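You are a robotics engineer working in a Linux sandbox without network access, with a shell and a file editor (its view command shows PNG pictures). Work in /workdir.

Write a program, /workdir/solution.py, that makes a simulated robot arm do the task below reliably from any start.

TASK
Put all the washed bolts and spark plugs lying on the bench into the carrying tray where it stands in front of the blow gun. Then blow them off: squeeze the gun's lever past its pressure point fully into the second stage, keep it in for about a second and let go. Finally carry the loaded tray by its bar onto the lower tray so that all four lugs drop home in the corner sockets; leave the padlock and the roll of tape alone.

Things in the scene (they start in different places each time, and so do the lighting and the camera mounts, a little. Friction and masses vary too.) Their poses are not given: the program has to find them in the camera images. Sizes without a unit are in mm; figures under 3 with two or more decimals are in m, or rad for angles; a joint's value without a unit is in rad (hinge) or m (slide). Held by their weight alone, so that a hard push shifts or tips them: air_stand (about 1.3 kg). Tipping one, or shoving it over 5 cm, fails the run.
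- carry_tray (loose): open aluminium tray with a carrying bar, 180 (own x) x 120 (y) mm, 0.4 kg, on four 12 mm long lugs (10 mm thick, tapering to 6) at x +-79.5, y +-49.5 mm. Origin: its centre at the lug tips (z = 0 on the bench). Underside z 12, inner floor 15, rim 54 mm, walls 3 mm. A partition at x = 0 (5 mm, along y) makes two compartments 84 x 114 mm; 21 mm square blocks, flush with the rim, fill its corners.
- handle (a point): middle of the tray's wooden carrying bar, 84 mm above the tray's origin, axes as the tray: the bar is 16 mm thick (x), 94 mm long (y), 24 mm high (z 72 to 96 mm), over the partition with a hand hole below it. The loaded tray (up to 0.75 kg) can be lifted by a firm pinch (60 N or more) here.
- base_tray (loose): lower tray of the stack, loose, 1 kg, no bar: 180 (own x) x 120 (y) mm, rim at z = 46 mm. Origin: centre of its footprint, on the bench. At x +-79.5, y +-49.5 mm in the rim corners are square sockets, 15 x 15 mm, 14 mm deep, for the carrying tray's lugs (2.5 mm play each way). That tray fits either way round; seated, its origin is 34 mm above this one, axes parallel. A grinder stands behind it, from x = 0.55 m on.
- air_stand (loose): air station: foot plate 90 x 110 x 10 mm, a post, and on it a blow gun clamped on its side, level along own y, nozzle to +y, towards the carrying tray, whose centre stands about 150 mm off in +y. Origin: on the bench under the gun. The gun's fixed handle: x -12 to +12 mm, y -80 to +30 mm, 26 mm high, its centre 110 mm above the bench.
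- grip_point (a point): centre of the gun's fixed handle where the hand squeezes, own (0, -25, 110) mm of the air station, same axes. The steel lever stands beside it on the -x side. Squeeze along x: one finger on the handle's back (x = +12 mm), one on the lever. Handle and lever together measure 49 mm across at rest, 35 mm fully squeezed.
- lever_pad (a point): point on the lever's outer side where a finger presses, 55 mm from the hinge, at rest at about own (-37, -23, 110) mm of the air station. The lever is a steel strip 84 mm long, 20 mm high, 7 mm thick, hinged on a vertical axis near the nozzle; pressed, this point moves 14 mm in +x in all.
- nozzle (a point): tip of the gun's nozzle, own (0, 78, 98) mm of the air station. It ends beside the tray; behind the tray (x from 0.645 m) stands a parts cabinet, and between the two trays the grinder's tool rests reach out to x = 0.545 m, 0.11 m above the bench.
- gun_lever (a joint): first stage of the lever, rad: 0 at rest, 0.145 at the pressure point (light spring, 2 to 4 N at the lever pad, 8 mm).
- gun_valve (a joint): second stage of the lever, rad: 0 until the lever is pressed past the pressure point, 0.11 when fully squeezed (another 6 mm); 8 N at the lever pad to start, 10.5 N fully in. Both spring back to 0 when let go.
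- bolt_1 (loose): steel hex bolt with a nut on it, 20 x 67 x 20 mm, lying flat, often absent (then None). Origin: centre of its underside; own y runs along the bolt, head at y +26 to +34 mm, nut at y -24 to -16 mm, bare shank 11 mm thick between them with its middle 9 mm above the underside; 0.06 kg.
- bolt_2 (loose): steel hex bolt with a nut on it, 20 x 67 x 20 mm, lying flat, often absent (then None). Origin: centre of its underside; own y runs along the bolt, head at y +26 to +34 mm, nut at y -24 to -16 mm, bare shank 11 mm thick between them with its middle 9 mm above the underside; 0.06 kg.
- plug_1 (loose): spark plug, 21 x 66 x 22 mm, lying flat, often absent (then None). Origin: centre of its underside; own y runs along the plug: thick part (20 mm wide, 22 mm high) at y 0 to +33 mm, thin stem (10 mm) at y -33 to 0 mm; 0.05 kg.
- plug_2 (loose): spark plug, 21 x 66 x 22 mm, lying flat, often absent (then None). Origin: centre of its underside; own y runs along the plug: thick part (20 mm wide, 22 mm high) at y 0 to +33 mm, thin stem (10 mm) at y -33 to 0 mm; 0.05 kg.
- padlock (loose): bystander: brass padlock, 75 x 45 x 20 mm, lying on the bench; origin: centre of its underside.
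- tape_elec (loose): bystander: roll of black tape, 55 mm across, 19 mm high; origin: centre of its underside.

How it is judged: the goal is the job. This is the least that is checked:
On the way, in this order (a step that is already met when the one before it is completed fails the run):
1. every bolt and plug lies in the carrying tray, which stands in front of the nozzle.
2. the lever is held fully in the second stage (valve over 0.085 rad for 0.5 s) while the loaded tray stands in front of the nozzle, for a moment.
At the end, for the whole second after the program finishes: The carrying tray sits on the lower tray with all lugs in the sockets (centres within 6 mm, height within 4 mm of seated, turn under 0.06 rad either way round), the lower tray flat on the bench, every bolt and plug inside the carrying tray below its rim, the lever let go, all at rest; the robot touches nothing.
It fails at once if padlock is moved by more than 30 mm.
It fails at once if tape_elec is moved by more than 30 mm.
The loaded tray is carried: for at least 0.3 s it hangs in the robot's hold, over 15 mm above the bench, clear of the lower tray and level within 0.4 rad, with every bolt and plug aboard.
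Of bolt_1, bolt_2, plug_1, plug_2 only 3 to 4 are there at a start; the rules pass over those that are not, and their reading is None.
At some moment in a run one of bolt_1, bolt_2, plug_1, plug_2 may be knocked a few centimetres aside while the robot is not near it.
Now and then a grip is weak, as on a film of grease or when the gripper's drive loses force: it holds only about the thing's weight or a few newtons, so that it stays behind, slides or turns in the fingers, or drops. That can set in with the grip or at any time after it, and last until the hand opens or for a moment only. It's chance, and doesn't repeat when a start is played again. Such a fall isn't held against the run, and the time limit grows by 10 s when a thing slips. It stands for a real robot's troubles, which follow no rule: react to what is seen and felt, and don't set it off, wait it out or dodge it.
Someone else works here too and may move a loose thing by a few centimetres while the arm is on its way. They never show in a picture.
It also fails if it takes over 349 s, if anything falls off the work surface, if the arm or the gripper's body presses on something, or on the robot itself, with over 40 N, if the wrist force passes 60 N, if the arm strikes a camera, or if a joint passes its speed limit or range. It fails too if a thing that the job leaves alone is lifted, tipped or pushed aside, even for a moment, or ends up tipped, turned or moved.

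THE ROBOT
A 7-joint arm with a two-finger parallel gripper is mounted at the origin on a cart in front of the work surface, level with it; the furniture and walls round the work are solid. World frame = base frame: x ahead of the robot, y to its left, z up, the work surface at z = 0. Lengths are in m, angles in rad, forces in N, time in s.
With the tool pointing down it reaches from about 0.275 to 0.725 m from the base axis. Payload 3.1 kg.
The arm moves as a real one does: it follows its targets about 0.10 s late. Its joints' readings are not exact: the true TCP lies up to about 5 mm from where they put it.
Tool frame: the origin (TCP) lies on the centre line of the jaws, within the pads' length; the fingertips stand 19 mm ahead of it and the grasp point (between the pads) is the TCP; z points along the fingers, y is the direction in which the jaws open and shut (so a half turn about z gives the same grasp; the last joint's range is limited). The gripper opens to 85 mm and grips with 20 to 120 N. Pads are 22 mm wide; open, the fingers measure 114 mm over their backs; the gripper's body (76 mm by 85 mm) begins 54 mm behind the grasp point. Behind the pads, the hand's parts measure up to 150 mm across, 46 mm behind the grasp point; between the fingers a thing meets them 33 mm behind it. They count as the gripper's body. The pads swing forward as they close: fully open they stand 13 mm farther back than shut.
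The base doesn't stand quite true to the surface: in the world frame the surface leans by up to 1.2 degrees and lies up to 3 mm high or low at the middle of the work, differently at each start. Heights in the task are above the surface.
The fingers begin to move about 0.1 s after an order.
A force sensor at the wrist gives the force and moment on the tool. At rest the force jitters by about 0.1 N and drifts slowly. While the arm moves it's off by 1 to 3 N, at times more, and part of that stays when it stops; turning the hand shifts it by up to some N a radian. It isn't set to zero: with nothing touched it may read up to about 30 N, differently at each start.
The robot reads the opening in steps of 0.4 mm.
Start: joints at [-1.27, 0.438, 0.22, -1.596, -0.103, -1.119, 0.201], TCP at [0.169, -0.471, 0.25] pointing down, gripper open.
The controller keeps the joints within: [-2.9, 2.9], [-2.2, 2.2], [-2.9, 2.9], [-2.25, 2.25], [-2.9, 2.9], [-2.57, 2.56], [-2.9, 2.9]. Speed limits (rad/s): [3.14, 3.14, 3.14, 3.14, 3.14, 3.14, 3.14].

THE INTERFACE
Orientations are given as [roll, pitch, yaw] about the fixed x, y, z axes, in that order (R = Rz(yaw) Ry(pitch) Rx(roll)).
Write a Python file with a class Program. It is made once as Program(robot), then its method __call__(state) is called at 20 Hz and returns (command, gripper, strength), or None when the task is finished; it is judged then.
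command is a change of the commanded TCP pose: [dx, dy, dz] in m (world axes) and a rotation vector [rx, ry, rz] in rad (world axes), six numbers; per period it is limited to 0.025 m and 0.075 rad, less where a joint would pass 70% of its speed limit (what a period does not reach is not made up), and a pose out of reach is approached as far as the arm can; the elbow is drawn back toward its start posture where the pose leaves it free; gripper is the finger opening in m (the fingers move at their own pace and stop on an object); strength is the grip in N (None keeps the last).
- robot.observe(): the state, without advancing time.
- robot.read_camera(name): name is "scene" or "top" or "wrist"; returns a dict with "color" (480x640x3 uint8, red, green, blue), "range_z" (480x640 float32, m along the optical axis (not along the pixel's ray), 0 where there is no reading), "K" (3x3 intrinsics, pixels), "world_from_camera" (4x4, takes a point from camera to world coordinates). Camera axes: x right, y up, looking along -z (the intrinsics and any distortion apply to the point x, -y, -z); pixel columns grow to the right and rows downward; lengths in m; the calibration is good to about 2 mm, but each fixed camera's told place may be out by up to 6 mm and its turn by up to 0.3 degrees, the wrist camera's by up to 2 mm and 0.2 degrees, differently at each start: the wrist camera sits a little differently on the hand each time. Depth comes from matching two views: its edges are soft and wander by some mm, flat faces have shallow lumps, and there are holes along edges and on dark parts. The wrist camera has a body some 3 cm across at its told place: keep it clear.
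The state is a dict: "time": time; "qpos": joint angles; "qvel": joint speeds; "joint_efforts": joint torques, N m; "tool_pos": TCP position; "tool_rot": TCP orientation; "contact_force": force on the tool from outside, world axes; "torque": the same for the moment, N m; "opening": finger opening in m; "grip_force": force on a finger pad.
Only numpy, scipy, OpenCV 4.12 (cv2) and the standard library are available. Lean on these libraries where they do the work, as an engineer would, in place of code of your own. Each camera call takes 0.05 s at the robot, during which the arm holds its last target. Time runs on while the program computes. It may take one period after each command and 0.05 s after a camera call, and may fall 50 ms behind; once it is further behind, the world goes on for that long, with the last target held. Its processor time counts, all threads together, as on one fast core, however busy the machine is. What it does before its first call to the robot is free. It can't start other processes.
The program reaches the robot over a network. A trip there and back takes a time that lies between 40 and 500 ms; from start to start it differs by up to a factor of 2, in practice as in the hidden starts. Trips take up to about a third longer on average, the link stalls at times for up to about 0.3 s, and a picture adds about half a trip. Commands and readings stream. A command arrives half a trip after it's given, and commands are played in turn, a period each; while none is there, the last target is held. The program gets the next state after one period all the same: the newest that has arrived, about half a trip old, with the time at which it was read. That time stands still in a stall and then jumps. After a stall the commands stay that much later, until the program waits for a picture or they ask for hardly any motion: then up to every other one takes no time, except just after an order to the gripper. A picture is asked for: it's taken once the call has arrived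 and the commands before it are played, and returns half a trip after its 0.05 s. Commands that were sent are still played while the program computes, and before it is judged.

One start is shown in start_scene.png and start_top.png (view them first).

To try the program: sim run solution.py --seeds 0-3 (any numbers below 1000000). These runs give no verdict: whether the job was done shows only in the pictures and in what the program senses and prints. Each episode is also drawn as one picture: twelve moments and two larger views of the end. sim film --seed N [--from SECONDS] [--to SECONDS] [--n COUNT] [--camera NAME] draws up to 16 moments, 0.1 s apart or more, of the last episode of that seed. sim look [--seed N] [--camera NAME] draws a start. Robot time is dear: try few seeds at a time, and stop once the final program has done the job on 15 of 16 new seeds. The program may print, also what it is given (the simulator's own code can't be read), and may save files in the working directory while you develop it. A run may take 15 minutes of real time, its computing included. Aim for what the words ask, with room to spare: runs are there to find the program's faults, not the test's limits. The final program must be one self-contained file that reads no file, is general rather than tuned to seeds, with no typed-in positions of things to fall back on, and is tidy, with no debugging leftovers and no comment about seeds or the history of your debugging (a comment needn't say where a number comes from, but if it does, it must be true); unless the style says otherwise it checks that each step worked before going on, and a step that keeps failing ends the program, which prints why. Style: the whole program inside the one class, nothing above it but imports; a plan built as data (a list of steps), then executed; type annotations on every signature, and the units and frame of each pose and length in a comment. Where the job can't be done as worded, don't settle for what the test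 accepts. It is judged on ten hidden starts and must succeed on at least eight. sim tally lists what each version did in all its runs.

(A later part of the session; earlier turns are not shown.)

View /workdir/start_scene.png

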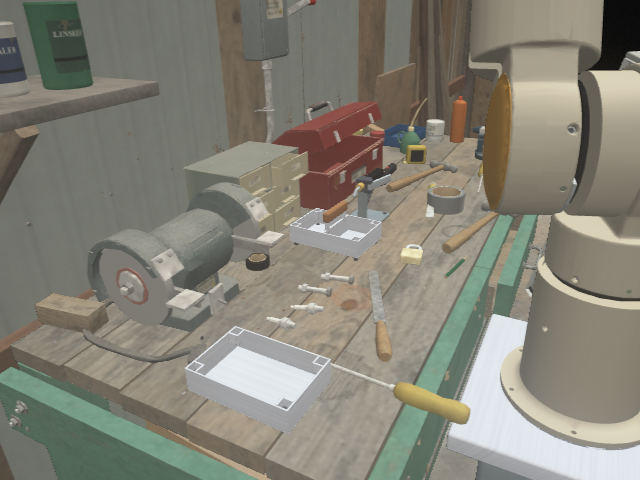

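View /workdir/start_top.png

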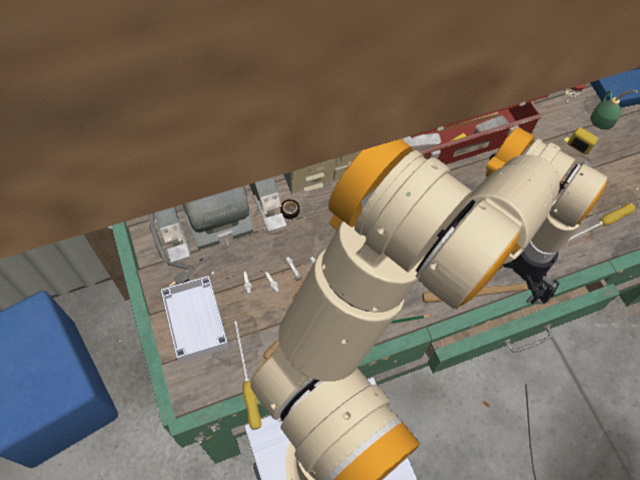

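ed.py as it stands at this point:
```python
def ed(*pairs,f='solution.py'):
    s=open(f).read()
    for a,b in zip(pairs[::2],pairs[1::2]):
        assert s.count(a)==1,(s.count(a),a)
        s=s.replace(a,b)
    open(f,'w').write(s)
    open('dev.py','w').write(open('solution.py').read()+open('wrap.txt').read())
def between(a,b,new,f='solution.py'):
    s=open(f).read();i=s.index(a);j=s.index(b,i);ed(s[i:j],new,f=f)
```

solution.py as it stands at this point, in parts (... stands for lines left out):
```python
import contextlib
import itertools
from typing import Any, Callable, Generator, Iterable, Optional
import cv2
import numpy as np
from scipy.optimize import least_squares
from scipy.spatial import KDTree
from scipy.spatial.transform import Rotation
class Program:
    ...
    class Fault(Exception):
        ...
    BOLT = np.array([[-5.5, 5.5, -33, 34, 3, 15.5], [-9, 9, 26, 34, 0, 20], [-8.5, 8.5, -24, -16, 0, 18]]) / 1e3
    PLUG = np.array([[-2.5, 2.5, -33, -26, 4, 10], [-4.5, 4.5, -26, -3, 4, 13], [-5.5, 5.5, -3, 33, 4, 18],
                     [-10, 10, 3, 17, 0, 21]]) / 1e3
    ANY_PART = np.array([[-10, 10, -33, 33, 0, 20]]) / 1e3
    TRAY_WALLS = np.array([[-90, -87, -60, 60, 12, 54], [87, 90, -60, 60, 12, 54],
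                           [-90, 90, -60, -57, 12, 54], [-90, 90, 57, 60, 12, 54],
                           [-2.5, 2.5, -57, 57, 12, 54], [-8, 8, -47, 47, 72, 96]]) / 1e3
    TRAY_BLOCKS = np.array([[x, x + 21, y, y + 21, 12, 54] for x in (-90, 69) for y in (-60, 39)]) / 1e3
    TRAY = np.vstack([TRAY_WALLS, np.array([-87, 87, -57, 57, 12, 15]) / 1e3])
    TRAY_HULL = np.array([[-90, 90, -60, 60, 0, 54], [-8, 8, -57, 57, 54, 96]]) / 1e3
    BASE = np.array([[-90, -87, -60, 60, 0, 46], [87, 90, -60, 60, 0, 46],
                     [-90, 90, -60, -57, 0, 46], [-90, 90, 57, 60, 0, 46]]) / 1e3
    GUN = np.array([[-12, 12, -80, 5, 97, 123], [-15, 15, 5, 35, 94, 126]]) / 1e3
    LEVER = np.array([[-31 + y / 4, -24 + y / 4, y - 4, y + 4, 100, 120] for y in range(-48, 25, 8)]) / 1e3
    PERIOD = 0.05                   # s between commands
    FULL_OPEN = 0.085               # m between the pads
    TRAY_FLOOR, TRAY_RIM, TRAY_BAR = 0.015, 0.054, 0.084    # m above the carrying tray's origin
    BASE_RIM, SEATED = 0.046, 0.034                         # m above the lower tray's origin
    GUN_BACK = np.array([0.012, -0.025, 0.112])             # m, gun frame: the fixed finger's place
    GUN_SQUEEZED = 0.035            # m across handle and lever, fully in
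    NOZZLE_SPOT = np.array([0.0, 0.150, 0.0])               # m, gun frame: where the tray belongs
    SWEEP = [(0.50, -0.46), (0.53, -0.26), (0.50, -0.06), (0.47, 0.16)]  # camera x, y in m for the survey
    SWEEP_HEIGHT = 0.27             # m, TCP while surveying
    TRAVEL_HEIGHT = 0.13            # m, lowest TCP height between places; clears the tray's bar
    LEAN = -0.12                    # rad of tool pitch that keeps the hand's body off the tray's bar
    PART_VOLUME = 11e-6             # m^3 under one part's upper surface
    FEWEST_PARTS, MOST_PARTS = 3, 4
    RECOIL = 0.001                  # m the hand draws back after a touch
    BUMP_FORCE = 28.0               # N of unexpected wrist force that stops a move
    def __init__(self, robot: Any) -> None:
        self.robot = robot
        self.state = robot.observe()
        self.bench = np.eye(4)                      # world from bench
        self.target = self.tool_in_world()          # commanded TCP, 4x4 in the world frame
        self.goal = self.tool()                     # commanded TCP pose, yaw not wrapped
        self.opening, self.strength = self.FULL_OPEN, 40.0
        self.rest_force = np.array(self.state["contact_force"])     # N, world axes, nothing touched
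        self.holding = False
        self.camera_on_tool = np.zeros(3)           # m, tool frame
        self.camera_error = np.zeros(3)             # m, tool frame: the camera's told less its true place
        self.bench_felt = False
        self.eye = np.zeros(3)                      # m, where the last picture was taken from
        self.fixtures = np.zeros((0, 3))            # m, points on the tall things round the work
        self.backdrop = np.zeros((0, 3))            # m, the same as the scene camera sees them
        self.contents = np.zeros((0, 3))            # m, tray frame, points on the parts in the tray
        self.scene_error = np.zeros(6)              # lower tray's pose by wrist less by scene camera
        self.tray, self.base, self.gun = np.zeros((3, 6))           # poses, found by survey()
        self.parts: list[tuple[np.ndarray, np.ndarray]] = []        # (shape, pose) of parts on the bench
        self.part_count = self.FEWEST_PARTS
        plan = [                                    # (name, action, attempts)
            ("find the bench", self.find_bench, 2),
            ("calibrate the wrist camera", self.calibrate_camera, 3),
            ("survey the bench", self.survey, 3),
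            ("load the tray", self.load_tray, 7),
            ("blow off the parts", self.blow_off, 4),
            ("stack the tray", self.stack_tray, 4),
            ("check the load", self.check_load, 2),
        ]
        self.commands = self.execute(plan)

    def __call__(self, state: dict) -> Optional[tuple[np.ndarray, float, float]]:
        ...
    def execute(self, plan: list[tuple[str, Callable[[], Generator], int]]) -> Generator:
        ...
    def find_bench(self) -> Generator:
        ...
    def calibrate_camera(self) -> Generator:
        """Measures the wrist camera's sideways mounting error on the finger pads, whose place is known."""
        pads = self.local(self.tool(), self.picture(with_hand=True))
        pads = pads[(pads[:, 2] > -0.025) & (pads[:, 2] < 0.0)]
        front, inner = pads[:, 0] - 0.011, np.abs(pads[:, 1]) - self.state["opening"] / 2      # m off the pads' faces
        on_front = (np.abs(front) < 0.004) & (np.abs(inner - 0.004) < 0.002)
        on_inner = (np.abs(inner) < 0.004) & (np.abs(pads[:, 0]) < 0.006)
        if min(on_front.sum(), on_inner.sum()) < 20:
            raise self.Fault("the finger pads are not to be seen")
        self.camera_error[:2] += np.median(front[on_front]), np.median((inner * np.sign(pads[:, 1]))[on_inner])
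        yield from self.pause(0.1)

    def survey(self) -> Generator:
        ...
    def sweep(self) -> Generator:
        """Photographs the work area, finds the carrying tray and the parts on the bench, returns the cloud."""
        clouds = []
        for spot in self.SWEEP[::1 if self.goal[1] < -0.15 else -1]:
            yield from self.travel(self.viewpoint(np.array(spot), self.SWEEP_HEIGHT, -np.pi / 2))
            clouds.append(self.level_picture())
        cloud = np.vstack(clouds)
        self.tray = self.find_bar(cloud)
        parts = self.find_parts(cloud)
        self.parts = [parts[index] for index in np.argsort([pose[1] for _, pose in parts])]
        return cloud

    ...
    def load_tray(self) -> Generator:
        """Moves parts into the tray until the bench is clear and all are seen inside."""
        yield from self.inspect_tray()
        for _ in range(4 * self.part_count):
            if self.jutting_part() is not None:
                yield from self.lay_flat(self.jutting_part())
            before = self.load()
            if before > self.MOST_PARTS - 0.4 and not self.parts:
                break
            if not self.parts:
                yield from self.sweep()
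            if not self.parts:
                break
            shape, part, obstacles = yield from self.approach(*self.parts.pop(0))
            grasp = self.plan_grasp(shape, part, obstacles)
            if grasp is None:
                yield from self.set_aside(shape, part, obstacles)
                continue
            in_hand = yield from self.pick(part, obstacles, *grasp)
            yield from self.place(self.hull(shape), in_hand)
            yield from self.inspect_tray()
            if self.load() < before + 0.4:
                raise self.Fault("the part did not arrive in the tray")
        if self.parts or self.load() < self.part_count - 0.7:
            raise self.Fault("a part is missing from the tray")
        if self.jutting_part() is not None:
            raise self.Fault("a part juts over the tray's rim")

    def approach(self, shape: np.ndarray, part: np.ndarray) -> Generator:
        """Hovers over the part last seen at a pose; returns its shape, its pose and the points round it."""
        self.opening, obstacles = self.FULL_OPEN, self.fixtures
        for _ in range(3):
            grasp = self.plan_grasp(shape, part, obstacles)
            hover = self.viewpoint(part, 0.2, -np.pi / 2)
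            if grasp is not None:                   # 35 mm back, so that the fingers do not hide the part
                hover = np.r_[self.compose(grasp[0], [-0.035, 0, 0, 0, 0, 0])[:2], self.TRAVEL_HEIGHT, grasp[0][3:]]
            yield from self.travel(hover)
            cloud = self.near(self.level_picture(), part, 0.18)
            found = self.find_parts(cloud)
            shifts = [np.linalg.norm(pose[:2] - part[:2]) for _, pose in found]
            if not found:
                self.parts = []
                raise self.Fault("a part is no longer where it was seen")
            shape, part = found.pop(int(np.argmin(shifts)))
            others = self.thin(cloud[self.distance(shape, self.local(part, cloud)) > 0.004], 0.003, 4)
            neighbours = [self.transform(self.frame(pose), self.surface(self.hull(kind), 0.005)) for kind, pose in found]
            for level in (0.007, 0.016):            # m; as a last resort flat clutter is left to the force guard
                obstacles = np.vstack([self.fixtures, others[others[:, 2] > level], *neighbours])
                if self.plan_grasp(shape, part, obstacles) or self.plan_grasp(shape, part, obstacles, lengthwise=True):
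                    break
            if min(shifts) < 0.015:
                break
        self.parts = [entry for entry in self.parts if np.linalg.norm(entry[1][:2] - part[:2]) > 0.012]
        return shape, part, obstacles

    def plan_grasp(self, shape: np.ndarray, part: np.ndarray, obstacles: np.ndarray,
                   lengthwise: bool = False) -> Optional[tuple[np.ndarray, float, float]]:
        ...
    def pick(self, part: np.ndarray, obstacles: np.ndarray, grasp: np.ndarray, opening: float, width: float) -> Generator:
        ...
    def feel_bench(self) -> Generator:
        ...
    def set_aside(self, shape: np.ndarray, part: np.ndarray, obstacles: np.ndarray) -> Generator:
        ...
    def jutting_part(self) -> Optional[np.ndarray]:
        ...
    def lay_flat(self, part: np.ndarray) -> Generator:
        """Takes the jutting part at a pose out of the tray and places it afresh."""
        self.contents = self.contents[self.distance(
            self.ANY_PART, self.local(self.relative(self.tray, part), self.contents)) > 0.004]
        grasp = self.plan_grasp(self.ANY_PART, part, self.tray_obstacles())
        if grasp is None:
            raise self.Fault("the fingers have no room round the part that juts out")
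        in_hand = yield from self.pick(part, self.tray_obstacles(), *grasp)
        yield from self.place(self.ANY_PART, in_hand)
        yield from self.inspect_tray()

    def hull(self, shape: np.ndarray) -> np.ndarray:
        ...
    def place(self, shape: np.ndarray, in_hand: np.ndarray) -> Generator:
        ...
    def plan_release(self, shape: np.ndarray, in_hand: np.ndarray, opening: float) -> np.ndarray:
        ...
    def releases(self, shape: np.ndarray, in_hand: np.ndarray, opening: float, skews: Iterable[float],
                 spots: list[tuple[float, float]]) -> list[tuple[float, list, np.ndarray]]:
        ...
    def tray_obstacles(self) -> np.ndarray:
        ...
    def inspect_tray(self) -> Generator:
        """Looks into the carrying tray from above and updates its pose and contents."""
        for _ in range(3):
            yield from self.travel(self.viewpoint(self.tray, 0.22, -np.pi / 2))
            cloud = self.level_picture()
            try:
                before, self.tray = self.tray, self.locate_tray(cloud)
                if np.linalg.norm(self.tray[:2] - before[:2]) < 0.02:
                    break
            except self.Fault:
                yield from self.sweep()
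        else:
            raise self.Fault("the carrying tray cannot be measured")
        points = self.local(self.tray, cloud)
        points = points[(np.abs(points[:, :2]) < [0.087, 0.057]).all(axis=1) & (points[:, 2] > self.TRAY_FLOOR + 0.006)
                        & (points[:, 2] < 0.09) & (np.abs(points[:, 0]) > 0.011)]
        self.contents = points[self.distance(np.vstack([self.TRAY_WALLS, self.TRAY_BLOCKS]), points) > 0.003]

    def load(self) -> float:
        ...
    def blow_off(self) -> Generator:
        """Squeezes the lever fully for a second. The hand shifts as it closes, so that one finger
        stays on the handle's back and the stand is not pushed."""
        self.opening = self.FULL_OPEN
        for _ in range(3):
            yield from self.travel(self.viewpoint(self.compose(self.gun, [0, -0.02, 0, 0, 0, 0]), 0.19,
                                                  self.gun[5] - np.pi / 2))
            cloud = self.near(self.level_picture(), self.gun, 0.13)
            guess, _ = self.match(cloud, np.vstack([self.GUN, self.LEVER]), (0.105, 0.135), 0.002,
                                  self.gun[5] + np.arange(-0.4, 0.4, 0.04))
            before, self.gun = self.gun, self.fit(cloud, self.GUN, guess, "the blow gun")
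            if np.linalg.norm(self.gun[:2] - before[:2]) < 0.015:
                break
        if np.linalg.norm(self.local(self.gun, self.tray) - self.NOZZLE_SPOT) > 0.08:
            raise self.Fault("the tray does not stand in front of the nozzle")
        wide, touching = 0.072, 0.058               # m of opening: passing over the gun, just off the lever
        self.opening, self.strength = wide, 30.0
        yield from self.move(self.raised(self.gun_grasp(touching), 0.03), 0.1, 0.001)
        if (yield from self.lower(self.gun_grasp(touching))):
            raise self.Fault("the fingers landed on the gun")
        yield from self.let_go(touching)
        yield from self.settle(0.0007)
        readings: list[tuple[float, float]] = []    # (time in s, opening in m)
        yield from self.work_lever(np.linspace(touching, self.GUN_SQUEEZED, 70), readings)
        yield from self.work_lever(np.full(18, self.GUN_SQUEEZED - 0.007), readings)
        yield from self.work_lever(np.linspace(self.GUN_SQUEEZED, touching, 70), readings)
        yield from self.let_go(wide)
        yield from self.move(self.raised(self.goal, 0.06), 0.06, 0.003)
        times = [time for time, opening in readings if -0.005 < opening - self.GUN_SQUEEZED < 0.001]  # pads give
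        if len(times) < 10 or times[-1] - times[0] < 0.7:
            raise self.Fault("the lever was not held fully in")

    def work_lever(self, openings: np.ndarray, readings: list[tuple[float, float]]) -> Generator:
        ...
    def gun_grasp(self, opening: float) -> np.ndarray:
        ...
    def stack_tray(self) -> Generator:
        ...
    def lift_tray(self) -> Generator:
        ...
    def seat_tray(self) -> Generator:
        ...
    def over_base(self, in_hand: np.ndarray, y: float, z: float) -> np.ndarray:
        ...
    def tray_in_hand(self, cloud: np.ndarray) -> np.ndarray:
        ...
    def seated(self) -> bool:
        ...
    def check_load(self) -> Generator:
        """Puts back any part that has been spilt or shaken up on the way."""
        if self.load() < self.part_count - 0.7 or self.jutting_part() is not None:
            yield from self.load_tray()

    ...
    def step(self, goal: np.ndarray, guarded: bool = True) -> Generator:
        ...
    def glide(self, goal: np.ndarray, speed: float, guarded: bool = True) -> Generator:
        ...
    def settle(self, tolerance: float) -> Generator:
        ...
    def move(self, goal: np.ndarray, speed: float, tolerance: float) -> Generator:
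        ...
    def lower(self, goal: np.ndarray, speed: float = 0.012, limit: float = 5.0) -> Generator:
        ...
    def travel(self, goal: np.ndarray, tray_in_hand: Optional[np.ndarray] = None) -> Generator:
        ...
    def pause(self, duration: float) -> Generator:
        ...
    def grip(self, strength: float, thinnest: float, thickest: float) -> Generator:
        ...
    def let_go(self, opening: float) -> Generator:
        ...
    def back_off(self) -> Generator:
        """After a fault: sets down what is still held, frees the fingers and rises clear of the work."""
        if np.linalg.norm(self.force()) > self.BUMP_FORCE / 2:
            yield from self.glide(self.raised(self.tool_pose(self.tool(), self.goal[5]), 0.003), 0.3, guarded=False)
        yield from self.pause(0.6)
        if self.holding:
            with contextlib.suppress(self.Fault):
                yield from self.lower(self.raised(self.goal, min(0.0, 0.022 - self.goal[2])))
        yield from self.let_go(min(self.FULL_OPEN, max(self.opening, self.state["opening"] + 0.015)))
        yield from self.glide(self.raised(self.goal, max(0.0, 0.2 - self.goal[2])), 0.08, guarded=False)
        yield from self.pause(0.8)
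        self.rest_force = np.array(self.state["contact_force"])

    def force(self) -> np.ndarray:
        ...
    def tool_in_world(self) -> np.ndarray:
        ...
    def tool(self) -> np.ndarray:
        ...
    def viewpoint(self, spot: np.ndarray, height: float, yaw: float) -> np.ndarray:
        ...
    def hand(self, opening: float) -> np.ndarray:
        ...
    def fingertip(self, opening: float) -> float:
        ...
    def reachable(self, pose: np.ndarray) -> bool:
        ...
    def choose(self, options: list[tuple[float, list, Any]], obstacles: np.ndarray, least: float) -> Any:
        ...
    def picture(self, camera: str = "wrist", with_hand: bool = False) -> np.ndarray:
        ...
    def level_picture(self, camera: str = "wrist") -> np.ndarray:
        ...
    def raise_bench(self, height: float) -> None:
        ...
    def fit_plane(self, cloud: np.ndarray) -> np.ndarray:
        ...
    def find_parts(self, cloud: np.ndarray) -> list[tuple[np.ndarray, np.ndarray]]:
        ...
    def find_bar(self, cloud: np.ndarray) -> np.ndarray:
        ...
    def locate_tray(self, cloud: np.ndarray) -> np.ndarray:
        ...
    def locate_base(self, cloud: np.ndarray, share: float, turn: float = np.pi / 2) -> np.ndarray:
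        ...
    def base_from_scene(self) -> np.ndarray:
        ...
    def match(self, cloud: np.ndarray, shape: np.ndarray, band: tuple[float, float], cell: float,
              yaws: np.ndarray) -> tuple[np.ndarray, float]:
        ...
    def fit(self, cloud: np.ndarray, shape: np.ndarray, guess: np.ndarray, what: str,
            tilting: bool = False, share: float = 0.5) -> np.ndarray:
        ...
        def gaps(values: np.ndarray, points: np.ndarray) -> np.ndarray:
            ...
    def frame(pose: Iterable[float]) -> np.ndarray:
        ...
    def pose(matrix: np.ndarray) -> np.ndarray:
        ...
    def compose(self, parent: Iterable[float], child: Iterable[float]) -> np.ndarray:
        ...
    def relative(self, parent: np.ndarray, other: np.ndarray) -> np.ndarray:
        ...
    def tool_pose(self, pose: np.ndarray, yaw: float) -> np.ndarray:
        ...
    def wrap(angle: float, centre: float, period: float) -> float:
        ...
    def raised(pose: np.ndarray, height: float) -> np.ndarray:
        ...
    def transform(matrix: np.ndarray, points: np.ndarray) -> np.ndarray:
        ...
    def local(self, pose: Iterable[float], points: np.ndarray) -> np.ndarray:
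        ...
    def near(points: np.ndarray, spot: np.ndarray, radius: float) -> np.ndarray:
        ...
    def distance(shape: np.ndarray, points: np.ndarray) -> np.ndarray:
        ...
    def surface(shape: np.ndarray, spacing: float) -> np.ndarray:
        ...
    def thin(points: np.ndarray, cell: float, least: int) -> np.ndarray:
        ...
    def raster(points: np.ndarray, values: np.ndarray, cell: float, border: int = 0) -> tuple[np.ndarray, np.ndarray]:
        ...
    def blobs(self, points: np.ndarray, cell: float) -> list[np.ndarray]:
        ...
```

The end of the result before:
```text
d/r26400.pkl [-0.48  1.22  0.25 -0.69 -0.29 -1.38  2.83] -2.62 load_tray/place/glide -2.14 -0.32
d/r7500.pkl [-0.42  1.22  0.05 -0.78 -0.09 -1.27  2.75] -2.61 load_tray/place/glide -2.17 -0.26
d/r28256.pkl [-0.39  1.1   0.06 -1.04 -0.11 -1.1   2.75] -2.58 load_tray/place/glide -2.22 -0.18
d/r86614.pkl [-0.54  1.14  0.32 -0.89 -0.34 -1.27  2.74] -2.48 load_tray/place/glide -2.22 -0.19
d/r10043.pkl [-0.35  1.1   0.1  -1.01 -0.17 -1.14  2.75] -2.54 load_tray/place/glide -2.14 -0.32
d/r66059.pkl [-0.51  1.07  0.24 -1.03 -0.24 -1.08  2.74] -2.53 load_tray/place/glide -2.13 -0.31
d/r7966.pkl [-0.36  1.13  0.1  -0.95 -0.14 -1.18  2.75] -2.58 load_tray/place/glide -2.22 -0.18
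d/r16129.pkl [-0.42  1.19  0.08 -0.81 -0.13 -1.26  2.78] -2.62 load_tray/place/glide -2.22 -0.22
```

```bash
cd /workdir; python3 - <<'E'
import pickle,glob,numpy as np
from scipy.spatial.transform import Rotation as R
L=sum([pickle.load(open(f,'rb')) for f in glob.glob('d/r*.pkl')],[])
q=np.array([l[0]['qpos'][3] for l in L]);X=np.array([l[0]['tool_pos'] for l in L]);W=X-.37*R.from_euler('xyz',[l[0]['tool_rot'] for l in L]).as_matrix()[:,:,2];r=np.hypot(W[:,0],W[:,1])
for z0,z1 in((0,.04),(.04,.1),(.1,.16),(.16,.3)):
    k=(X[:,2]>z0)&(X[:,2]<z1);print(z0,[(a,q[k&(abs(r-a/1e3)<.005)].min(initial=0).round(2).item()) for a in range(350,430,10)])
E
```

```text
0 [(350, 0.0), (360, -2.14), (370, -2.09), (380, -2.08), (390, -2.08), (400, 0.0), (410, -2.01), (420, -1.99)]
0.04 [(350, 0.0), (360, -2.15), (370, -2.14), (380, -2.13), (390, -2.11), (400, 0.0), (410, -2.03), (420, -2.04)]
0.1 [(350, -2.22), (360, -2.22), (370, -2.21), (380, -2.2), (390, -2.2), (400, -2.19), (410, -2.15), (420, -2.13)]
0.16 [(350, 0.0), (360, 0.0), (370, 0.0), (380, 0.0), (390, 0.0), (400, 0.0), (410, -1.99), (420, -2.06)]
```

```bash
cd /workdir; python3 - <<'E'
from ed import *
ed('''self.TRAVEL_HEIGHT, grasp[0][3:]]
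''','''self.TRAVEL_HEIGHT, grasp[0][3:]]
                hover[4] *= np.hypot(hover[0], hover[1]) > 0.44     # close in, the elbow cannot fold to lean the hand
''')
base=open('dev.py').read()
open('inj.txt','w').write('''
_Q=Program
class Program(_Q):
    left=0;k=0
    def execute(s,plan): return super().execute([p for p in plan if p[0].split()[0] not in SKIP])
    def inject(s,o,w):
        if s.left==0 and s.k<len(EV) and s.holding and s.state['opening']>.006 and EV[s.k](s,w,s.local(s.tray,s.goal),s.local(s.base,s.goal)):
            s.k+=1;s.left=5;s.w0=s.state['opening'];print('INJECT',s.k,round(s.state['time'],1),s.goal[:3]*1e3)
        if s.left: s.left-=1; return o[0],s.w0+.012,o[2]
        return o
''')
E
cat > mk.py <<'E'
b=open('dev.py').read()+open('inj.txt').read()
open('ia.py','w').write(b+'''
SKIP=('load','blow','check')
EV=[lambda s,w,t,b:'seat' in w and s.goal[1]>-.15, lambda s,w,t,b:'seat' in w and b[1]>-.10]
''')
open('ib.py','w').write(b+'''
SKIP=('blow','stack','check')
EV=[lambda s,w,t,b:'place' in w and t[1]<.075, lambda s,w,t,b:'place' in w and t[1]<.06,lambda s,w,t,b:'place' in w and t[1]<.045]
''')
E
python3 mk.py; rm d/*.pic; sim run ia.py --seeds 9 ; sim run ib.py --seeds 10
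```

```text
seed 9: ran (111.81 s, 6.26 s of it while the program computed)
  peaks (forces smoothed over 0.04 s; joint_speed as a share of its limit): {'wrist_N': 10.88, 'joint_speed': 0.64}; upsets: ['bolt_1 was moved 22 mm at 34.2 s', 'plug_2 knocked at 37.9 s']
  printed:
    tag 71163
      0.7 s  find the bench: done
      1.1 s  calibrate the wrist camera: done
     15.0 s  survey the bench: done
    INJECT 1 34.8 [ 439.3 -146.6  151.9]
     35.4 s  stack the tray: the load slipped out of the fingers
    INJECT 2 60.6 [403.5  86.3 151.9]
     61.4 s  stack the tray: the load slipped out of the fingers
    seated True [-5.3  0.9 33.6  2.8 -0.5 -4.2] load 0.00/4 top 23
    110.3 s  stack the tray: done
seed 9 drawn, picture: /workdir/pics/film_16_9.png
1 run
seed 10: ran (105.73 s, 6.55 s of it while the program computed)
  peaks (forces smoothed over 0.04 s; joint_speed as a share of its limit): {'wrist_N': 17.62, 'joint_speed': 0.38}; upsets: ['bolt_2 knocked at 15.7 s']
  printed:
    tag 13040
      0.7 s  find the bench: done
      1.2 s  calibrate the wrist camera: done
     14.0 s  survey the bench: done
    cam [-1.2 -0.1  2.8]
    INJECT 1 34.1 [ 501.  -239.6  137. ]
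    INJECT 2 34.3 [ 499.5 -277.   139.7]
    INJECT 3 34.6 [ 499.1 -288.6  140.6]
     35.6 s  load the tray: the load slipped out of the fingers
    103.2 s  load the tray: done
seed 10 drawn, picture: /workdir/pics/film_17_10.png
1 run
```

```bash
cd /workdir; grep -E 'fit|grip|lower [TF]|inhand' d/r71163.txt | cut -c1-140; grep -E 'load|choose -0.00|none' d/r13040.txt; sim film --seed 9 --from 60 --to 100 --n 12 --camera scene
```

View /workdir/pics/part_4_9.png

```text
11.3 p6 fit the lower tray [ 404.2  184.7   -0.1    0.     0.  -137.8] d [ -1.8  -0.6  -0.1   0.    0.  -17. ] share 1.00
14.6 p7 fit the lower tray [ 404.2  184.7    0.3    0.     0.  -140.4] d [-1.1 -0.9  0.3  0.   0.  18.2] share 1.00
15.0 p8 fit the lower tray [ 402.4  189.4   -1.     0.     0.  -130.5] d [ 0.5 -1.8 -1.   0.   0.   9.9] share 0.99
18.2 p9 fit the carrying tray [ 527.8 -300.3    0.6   -2.6    2.6  115.4] d [-0.1 -0.7  0.1  2.4  2.6 10.2] share 0.88
24.4 p10 fit the carrying tray [ 533.4 -300.5    0.7   -0.4    5.4  114.9] d [-0.1 -1.1  0.2  2.1  5.4  9.6] share 0.77
29.5 p10 lower False [ 0.5 -0.2  0.5] [ 0.4 -0.1  0.1]
30.4 p10 grip 14.7 98 [ 0.5 -0.5 -0.1]
32.5 p11 fit the tray in the hand [ 514.5 -272.1   26.2   -9.6    2.3  117.3] d [ 3.2  0.5  0.1 -9.2 -3.7  3.1] share 0.56
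32.5 p11 inhand [   0.1    3.3   83.9 3132.4    3.7 1567.7]
32.8 p12 fit the lower tray [ 402.2  189.5   -1.5    0.     0.  -130.1] d [ 0.4 -1.9 -1.5  0.   0.  10.3] share 0.99
44.3 p13 fit the carrying tray [ 427.4 -141.1    6.6  127.     1.4   51.7] d [  1.1  -6.5   6.6 127.    1.4  34.4] share 0.60
45.6 p14 fit the carrying tray [ 427.5 -140.9    6.7  125.3    3.5   50.5] d [ -0.2  -0.5  -0.    2.    3.5 -19.5] share 0.88
51.3 p15 fit the carrying tray [ 433.2 -141.4    6.7  125.9    2.9   53. ] d [-0.1 -3.4 -0.4 -0.9  2.9  9.9] share 0.76
56.0 p15 lower False [ 0.7 -0.2  0.5] [ 0.7 -0.2 -0.1]
56.9 p15 grip 14.7 97 [-0.7  0.1  1.2]
58.2 p16 fit the tray in the hand [ 436.  -141.7   31.9  118.1    0.8   56.9] d [ 2.7 -0.1  0.1 -7.7 -3.   3.9] share 0.55
58.2 p16 inhand [  -0.3    2.7   83.9 3133.9    2.5 1566.6]
58.6 p17 fit the lower tray [ 402.3  189.5   -1.7    0.     0.  -130.6] d [-2.1  1.6 -1.7  0.   0.   9.4] share 0.98
82.6 p23 fit the carrying tray [ 397.6  106.1   27.6  337.2   -8.3 -128.9] d [-0.4 -1.9 -0.7  2.  -8.3 13.5] share 0.86
87.6 p24 fit the carrying tray [ 403.1  105.6   27.7  337.9   -9.7 -126.2] d [  0.1  -5.2  -1.6   8.6  -9.7 -16.5] share 0.72
92.2 p24 lower False [0.  0.  0.4] [-0.  -0.1 -0.1]
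93.1 p24 grip 14.7 98 [-2.7 -0.6 10.2]
94.4 p25 fit the tray in the hand [ 405.6  105.1   52.4  330.3  -11.1 -123.7] d [ 2.5 -0.5 -0.3 -7.6 -1.2  2.8] share 0.56
94.4 p25 inhand [  -0.3    2.6   84.2 3134.     0.2 1567.7]
94.8 p26 fit the lower tray [ 402.   189.7   -1.1    0.     0.  -132.9] d [-0.3 -1.3 -1.1  0.   0.   7.7] share 0.99
96.7 p27 fit the lower tray [ 402.   189.7   -1.6    0.     0.  -129.9] d [ 2.3 -1.7 -1.6  0.   0.  12.9] share 0.68
97.0 p28 fit the tray in the hand [ 398.6  145.5   68.5    0.8   -0.8 -142.5] d [ 2.9 -0.6  0.1 -6.7 -1.1  3.7] share 0.56
97.0 p28 inhand [  -0.2    2.9   83.9 3134.9    1.  1567.1]
97.0 p28 fit the lower tray [ 409.8  183.8    1.1    0.     0.  -140.5] d [ 6.  -1.2  1.1  0.   0.  -0.6] share 0.47
102.2 p28 lower True [0.4 0.1 0.4] [-2.9 -0.3 12.8]
110.0 p29 fit the carrying tray [ 404.7  185.4   34.7    2.8   -0.5 -144.7] d [  0.3   0.5   0.2  -0.   -0.5 -14.1] share 0.86
110.3 p30 fit the lower tray [ 402.2  189.8    3.3    0.     0.  -128.6] d [ 1.4 -1.8  3.3  0.   0.  11.8] share 0.69
17.5 p9 load 0.00 top 24.3 tray in gun [ 12.3 141.4   0.6  -3.2   2.3  36.8]
32.7 p11 choose -0.001 cost 0.3 gap 5.5 cpu 0.00 [ 499.1 -288.6   39.8 3141.6 -120.   -24.8]
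35.5 p12 choose -0.001 cost 0.3 gap 5.4 cpu 0.00 [ 497.7 -288.8   39.7 3141.6 -120.   -22.1]
42.2 p13 load 1.03 top 35.0 tray in gun [ 12.4 141.6   0.6  -2.7   1.2  37.3]
52.9 p14 choose -0.001 cost 0.3 gap 5.5 cpu 0.00 [ 499.7 -288.4   39.9 3141.6 -120.   -24.3]
55.8 p15 choose -0.001 cost 0.3 gap 5.5 cpu 0.00 [ 498.3 -288.8   39.7 3141.6 -120.   -22.9]
68.1 p16 load 2.06 top 35.5 tray in gun [ 12.3 141.6   0.7  -1.8   1.   37.5]
78.3 p17 choose -0.001 cost 2.9 gap 2.1 cpu 0.15 [  600.6  -289.8    44.6  3141.6     0.  -3015.7]
84.5 p18 choose -0.001 cost 2.9 gap 2.1 cpu 0.15 [  601.   -290.1    44.4  3141.6     0.  -3015.4]
95.3 p19 load 2.99 top 37.8 tray in gun [ 12.1 141.5   0.6  -1.5   1.9  36.8]
picture: /workdir/pics/part_4_9.png
```

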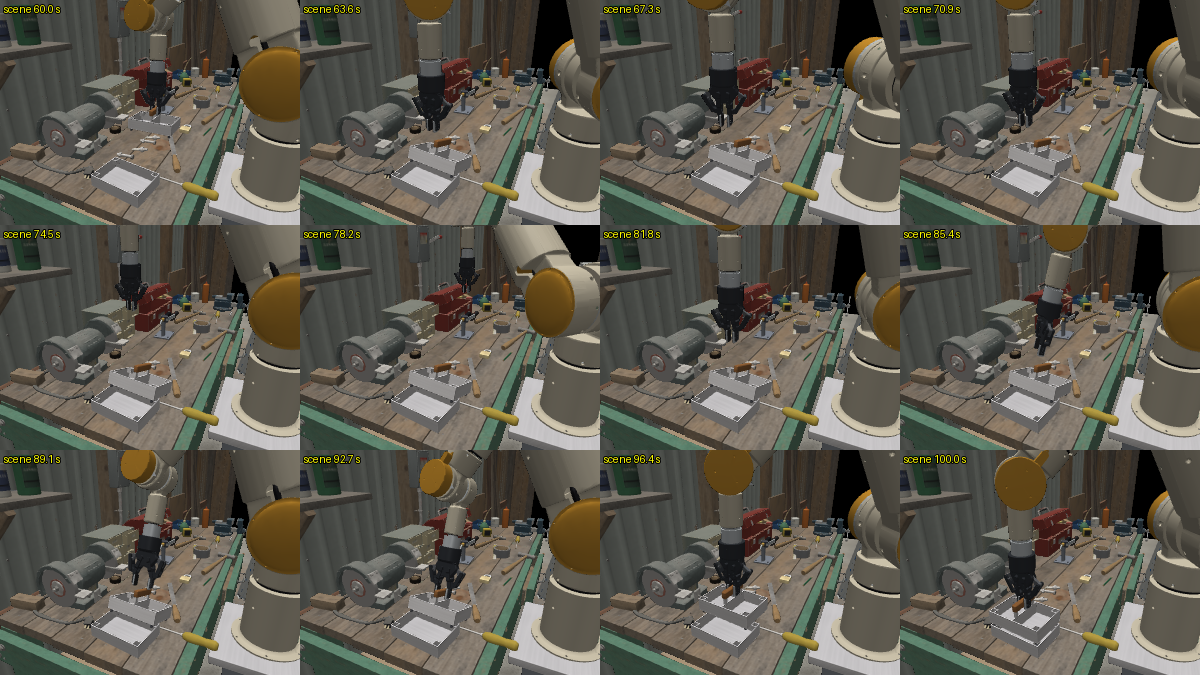

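```bash
cd /workdir; python3 - <<'E'
from ed import *
ed('''        pads = self.local(self.tool(), self.picture(with_hand=True))
''','''        yield from self.travel(self.viewpoint(np.array(self.SWEEP[0]), self.SWEEP_HEIGHT, -np.pi / 2))
        for _ in range(5):                          # the arm must not creep while the picture is taken
            yield from self.pause(0.6)
            before, cloud = self.tool(), self.picture(with_hand=True)
            if np.linalg.norm(self.tool()[:3] - before[:3]) < 0.0003:
                break
        pads = self.local(self.tool(), cloud)
''',
'''[on_inner])
        yield from self.pause(0.1)
''','''[on_inner])
''',
'''        clouds = []
''','''        self.opening, clouds = self.FULL_OPEN, []
''',
'''        yield from self.pause(0.8)
''','''        self.opening = self.FULL_OPEN
        yield from self.pause(0.8)
''')
E
cat > mk.py <<'E'
b=open('dev.py').read()
open('ic.py','w').write(b+'''
_Q=Program
class Program(_Q):
    n=0
    def place(s,*a):
        s.n+=1
        if s.n==3: s.tray=s.tray+[-.02,.025,0,0,0,.1]
        yield from super().place(*a)
    def plan_release(s,*a):
        r=super().plan_release(*a)
        return r+[-.024,0,.041,0,0,0] if s.n==1 else r
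    def seat_tray(s):
        s.base=s.base+[-.025,.03,0,0,0,.15]; yield from super().seat_tray()
''')
E
python3 mk.py; rm d/*.pic; sim run ic.py --seeds 9,11; for f in $(ls -t d/r*.txt | head -2); do grep -E 'load|none|grip|inhand|True' $f; done
```

```text
seed 9: ran (175.52 s, 7.48 s of it while the program computed)
  peaks (forces smoothed over 0.04 s; joint_speed as a share of its limit): {'wrist_N': 17.46, 'joint_speed': 0.4}; upsets: ['bolt_1 was moved 22 mm at 20.3 s', 'plug_2 knocked at 42.4 s']
  printed:
    tag 71163
      0.6 s  find the bench: done
      6.1 s  calibrate the wrist camera: done
     15.6 s  survey the bench: done
    cam [-0.5  1.6  2.4]
    123.1 s  load the tray: done
    139.6 s  blow off the parts: done
    seated True [ 0.2  0.2 36.2  1.2 -0.6 -3.5] load 3.79/4 top 38
    174.0 s  stack the tray: done
    174.0 s  check the load: done
seed 11: ran (197.76 s, 9.97 s of it while the program computed)
  peaks (forces smoothed over 0.04 s; joint_speed as a share of its limit): {'wrist_N': 22.03, 'joint_speed': 0.44}; upsets: ['plug_2 knocked at 22.5 s']
  printed:
    tag 33142
      0.7 s  find the bench: done
      9.4 s  calibrate the wrist camera: done
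     19.9 s  survey the bench: done
    cam [-2.1  1.4  2.3]
     86.5 s  load the tray: the load slipped out of the fingers
    139.4 s  load the tray: done
    160.4 s  blow off the parts: done
    seated True [-0.6  0.2 34.1  4.6 -1.2 -0.2] load 2.93/3 top 37
    196.2 s  stack the tray: done
    196.2 s  check the load: done
seed 9 drawn, picture: /workdir/pics/film_19_9.png
seed 11 drawn, picture: /workdir/pics/film_19_11.png
2 run
23.3 p12 load 0.01 top 25.2 tray in gun [ 10.  152.9   0.6  -2.7   2.1 -99.6]
36.2 p14 lower True [ 0.2 -0.1  7.2] [-5.1  2.5 14.4]
37.9 p14 grip 18.3 49 [ 0.  -0.1  0.5]
51.9 p16 load 0.90 top 37.4 tray in gun [  10.2  152.9    0.6   -2.1    1.5 -100.6]
61.2 p17 grip 18.3 49 [-0.7 -0.2  2.3]
76.3 p19 load 1.90 top 38.0 tray in gun [ 10.2 152.9   0.6  -2.1   1.6 -99.4]
85.9 p20 grip 10.9 2 [ 0.2 -0.2 -0.1]
94.8 p21 load 1.88 top 37.2 tray in gun [  10.2  152.9    0.6   -2.7    2.7 -100.4]
113.1 p26 grip 8.8 50 [ 0.7 -0.2  2.1]
131.3 p29 load 2.97 top 38.4 tray in gun [ 10.1 152.8   0.6  -2.1   1.6 -99.8]
162.4 p35 load 2.90 top 38.0 tray in gun [ 10.7 151.1  -0.2  -2.5   3.2 -99.3]
175.1 p36 grip 14.4 98 [ 0.6 -0.4 -0.3]
177.3 p37 inhand [   0.1    0.7   84.2 3140.5    8.  1568.8]
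182.9 p40 inhand [  -0.1    0.7   84.  3140.6    6.3 1568.9]
195.7 p41 load 2.93 top 37.1 tray in gun [-112.4  629.4   33.9    4.6   -1.2   53.5]
18.8 p9 load 0.00 top 24.0 tray in gun [ 20.8 151.5   0.7  -3.8   2.5  37.9]
29.5 p10 lower True [ 0.4 -0.2  7.4] [-3.6  1.6  5.2]
30.9 p10 grip 18.3 49 [-0.3 -0.   0.4]
44.6 p12 load 0.64 top 37.3 tray in gun [ 20.6 151.7   0.6  -3.    2.4  35.3]
55.6 p14 grip 8.4 50 [-0.8 -0.1  4. ]
70.7 p16 load 1.67 top 37.6 tray in gun [ 20.6 151.6   0.6  -2.    2.8  33.5]
80.0 p17 grip 18.3 49 [-1.3  0.   2.8]
97.5 p20 load 2.63 top 37.5 tray in gun [ 20.6 151.5   0.6  -3.    1.6  35.2]
107.2 p21 grip 8.4 50 [-0.8  0.2  3.5]
123.1 p23 load 3.65 top 37.5 tray in gun [ 20.5 151.6   0.7  -2.    2.4  32.8]
141.5 p25 load 3.63 top 37.6 tray in gun [ 22.8 150.2  -0.5  -3.6   3.6  12.1]
153.7 p26 grip 14.4 98 [-0.4 -0.3  0.8]
156.3 p27 inhand [  -0.2    0.2   83.9 3134.8    1.1 1568.2]
161.4 p30 inhand [   0.1    0.2   84.  3138.6    3.2 1569.8]
173.6 p31 load 3.79 top 38.3 tray in gun [ -50.4  645.2   33.6    1.2   -0.6 -244.9]
```

```bash
cd /workdir; python3 - <<'E'
from ed import *
ed("            before = self.load()\n            if before > self.MOST_PARTS - 0.4 and","            before = self.loaded\n            if before >= self.MOST_PARTS and",
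"if self.load() < before + 0.4:","if self.loaded <= before:",
"if self.parts or self.load() < self.part_count - 0.7:","if self.parts or self.loaded < self.part_count:",
"        if self.load() < self.part_count - 0.7 or","        if self.loaded < self.part_count or",
'''        self.contents = points[self.distance(np.vstack([self.TRAY_WALLS, self.TRAY_BLOCKS]), points) > 0.003]
''','''        earlier = self.load()
        self.contents = points[self.distance(np.vstack([self.TRAY_WALLS, self.TRAY_BLOCKS]), points) > 0.003]
        self.loaded += round(self.load() - earlier + 0.1)       # a wall may hide half of a part
''',
'''        self.part_count = self.FEWEST_PARTS
''','''        self.part_count, self.loaded = self.FEWEST_PARTS, 0         # parts in all, parts in the tray
''',
'''        self.contents = self.contents[self.distance(
''','''        self.loaded -= 1
        self.contents = self.contents[self.distance(
''')
E
cat > mk.py <<'E'
b=open('dev.py').read()
open('ic.py','w').write(b+'''
_Q=Program
class Program(_Q):
    n=0
    def place(s,*a):
        s.n+=1
        yield from super().place(*a)
    def approach(s,*a):
        if s.n: print('loaded',s.loaded); raise KeyError
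        return (yield from super().approach(*a))
    def plan_release(s,*a):
        r=super().plan_release(*a)
        if s.n==1:
            c=s.compose(r,a[1]);t=s.compose(s.tray,[-.05,.046,0,0,0,0]);r=r+np.r_[(t-c)[:2],.041,0,0,0]
        return r
''')
E
python3 mk.py; rm d/*.pic; sim run ic.py --seeds 12,13 | grep -v -e File -e '  \^' ; for f in $(ls -t d/r*.txt | head -2); do grep -E 'load|none|grip|choose|True' $f; done
```

```text
seed 12: ran (113.51 s, 6.22 s of it while the program computed)
  peaks (forces smoothed over 0.04 s; joint_speed as a share of its limit): {'wrist_N': 18.04, 'joint_speed': 0.37}; upsets: ['bolt_2 knocked at 14.7 s']
  printed:
    tag 19391
      0.7 s  find the bench: done
      8.8 s  calibrate the wrist camera: done
     18.6 s  survey the bench: done
    cam [0.2 0.7 1.7]
     59.4 s  load the tray: the carrying tray is not to be seen
     88.0 s  load the tray: the carrying tray is not to be seen
    loaded 3
    Traceback (most recent call last):
    KeyError
seed 13: ran (156.02 s, 7.43 s of it while the program computed)
  peaks (forces smoothed over 0.04 s; joint_speed as a share of its limit): {'wrist_N': 35.23, 'joint_speed': 0.37}; upsets: ['bolt_1 was moved 32 mm at 9.1 s', 'bolt_1 knocked at 46.8 s']
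  printed:
    tag 24042
      0.6 s  find the bench: done
      3.6 s  calibrate the wrist camera: done
     15.9 s  survey the bench: done
     22.4 s  load the tray: the fingers have no room round a part
    cam [-0.4  1.8  0.5]
     42.0 s  load the tray: the hand bumped into something
     82.9 s  load the tray: the carrying tray is not to be seen
    111.0 s  load the tray: the carrying tray is not to be seen
    129.4 s  load the tray: the carrying tray is not to be seen
    141.2 s  load the tray: the carrying tray is not to be seen
    152.9 s  load the tray: the carrying tray is not to be seen
    Stopped: could not load the tray in 7 attempts.
seed 12 drawn, picture: /workdir/pics/film_21_12.png
seed 13 drawn, picture: /workdir/pics/film_21_13.png
2 run
19.0 p9 load 0.00 top 22.4 tray in gun [  11.7  150.9    0.6   -3.     2.4 -142.7]
19.0 p9 choose 0.0005 cost -1.7 gap 49.9 cpu 0.00 [ 443.3 -138.8   22.5 3141.6 -120.    -0. ]
22.4 p10 choose none 0.0005
22.4 p10 choose 0.0005 cost -1.1 gap 10.4 cpu 0.00 [  454.9  -140.     15.4  3141.6  -120.  -1570.8]
22.4 p10 choose none 0.0005
22.4 p10 choose 0.0005 cost -1.1 gap 10.4 cpu 0.00 [  454.9  -140.     15.4  3141.6  -120.  -1570.8]
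22.4 p10 choose none 0.0
29.1 p11 load 0.00 top 24.6 tray in gun [  11.8  151.     0.6   -2.2    2.9 -143.9]
29.1 p11 choose 0.0005 cost -1.7 gap 25.6 cpu 0.00 [ 459.6 -109.1   22.8 3141.6 -120.   -40. ]
32.3 p12 choose none 0.0005
32.3 p12 choose 0.0005 cost -1.1 gap 4.9 cpu 0.00 [  463.7  -109.4    15.4  3141.6  -120.  -1610.8]
32.3 p12 choose none 0.0005
32.3 p12 choose 0.0005 cost -1.1 gap 4.9 cpu 0.00 [  463.7  -109.4    15.4  3141.6  -120.  -1610.8]
32.3 p12 choose 0.0 cost 2.9 gap 9.5 cpu 0.02 [ 453.7  -79.4    0.     0.     0.  1530.8]
41.9 p12 lower True [ 0.2 -0.1  5.1] [-5.2  7.1 31.8]
47.9 p13 load 0.00 top 21.7 tray in gun [  11.8  150.9    0.5   -4.     2.4 -144.4]
47.9 p13 choose 0.0005 cost -1.7 gap 19.0 cpu 0.00 [ 454.9  -16.6   22.8 3141.6 -120.   -40. ]
51.8 p14 choose 0.0005 cost -0.7 gap 4.8 cpu 0.00 [ 455.7  -16.9   22.8 3141.6 -120.    -0. ]
51.8 p14 choose 0.0005 cost -0.7 gap 4.8 cpu 0.00 [ 455.7  -16.9   22.8 3141.6 -120.    -0. ]
57.5 p14 grip 8.8 50 [-0.8 -0.5  3.4]
58.0 p14 choose -0.001 cost 0.3 gap 5.5 cpu 0.00 [ 488.9 -255.9   39.7 3141.6 -120.  -136. ]
60.9 p15 choose -0.001 cost 0.3 gap 5.4 cpu 0.00 [ 489.4 -255.7   39.4 3141.6 -120.  -139. ]
71.1 p16 load 1.97 top 73.4 tray in gun [  11.8  151.     0.6   -2.1    2.6 -144.3]
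71.1 p16 choose 0.0005 cost -1.8 gap 3.0 cpu 0.00 [ 493.7 -235.    53.6 3141.6 -120.  -107.2]
80.8 p16 grip 13.7 49 [0.  0.8 5.4]
81.4 p16 choose -0.001 cost 3.3 gap 5.0 cpu 0.00 [ 505.3 -258.1   59.2 3141.6 -120.  -135.9]
91.8 p17 lower True [-0.9 -0.1 35.6] [ 0.9 -1.   3.5]
99.2 p19 load 1.88 top 72.4 tray in gun [  21.8  121.1    0.6   -0.9    2.  -139.6]
99.2 p19 choose 0.0005 cost -1.9 gap 4.4 cpu 0.00 [ 504.9 -261.    53.3 3141.6 -120.  -243.5]
108.8 p19 grip 13.7 50 [ 1.7 -1.2  5.7]
109.4 p19 choose -0.001 cost 3.4 gap 5.4 cpu 0.00 [ 516.3 -288.2   59.5 3141.6 -120.  -131.2]
115.7 p20 lower True [-1.2  0.2 85.5] [-0.2 -0.9  4.2]
21.7 p12 load 0.00 top 22.6 tray in gun [  8.1 145.2   0.6  -2.8   2.3 -75.3]
21.7 p12 choose 0.0005 cost -1.7 gap 52.5 cpu 0.00 [ 451.9 -139.9   22.8 3141.6 -120.    -0. ]
25.6 p13 choose 0.0005 cost -1.7 gap 12.6 cpu 0.00 [ 451.7 -141.2   22.8 3141.6 -120.   -40. ]
25.6 p13 choose 0.0005 cost -1.7 gap 12.6 cpu 0.00 [ 451.7 -141.2   22.8 3141.6 -120.   -40. ]
32.6 p13 lower True [ 0.2 -0.1  6.6] [-3.9  2.1  7.9]
34.3 p13 grip 8.4 50 [ 0.3 -0.1  0.4]
34.9 p13 choose -0.001 cost 0.3 gap 5.3 cpu 0.00 [ 481.  -260.1   39.7 3141.6 -120.  -136.9]
37.3 p14 choose -0.001 cost 0.3 gap 5.3 cpu 0.00 [ 480.  -260.5   39.5 3141.6 -120.  -135. ]
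47.5 p15 load 1.95 top 73.0 tray in gun [  8.  145.3   0.6  -0.7   2.5 -75.1]
47.5 p15 choose 0.0005 cost -1.8 gap 4.2 cpu 0.00 [ 486.6 -238.1   53.9 3141.6 -120.  -101.7]
57.3 p15 grip 13.7 49 [-0.5  0.2  5.5]
57.9 p15 choose -0.001 cost 3.3 gap 5.0 cpu 0.00 [ 498.  -262.4   59.1 3141.6 -120.  -136.7]
68.4 p16 lower True [-0.9 -0.1 35.5] [ 0.6 -0.9  3.2]
76.1 p18 load 1.93 top 73.1 tray in gun [ 19.5 116.4   0.7  -3.7   2.  -80.2]
76.1 p18 choose 0.0005 cost -1.9 gap 4.9 cpu 0.00 [ 497.6 -264.2   53.6 3141.6 -120.  -242.1]
85.7 p18 grip 13.7 50 [ 0.5 -0.1  6.9]
86.3 p18 choose -0.001 cost 3.8 gap 4.1 cpu 0.00 [ 504.5 -291.4   59.4 3141.6 -120.  -141.8]
92.6 p19 lower True [-1.1  0.1 86.9] [-0.2 -0.6  3.8]
111.9 p26 load 1.01 top 34.9 tray in gun [  20.5   78.3    0.8   -1.4    1.8 -122.1]
```

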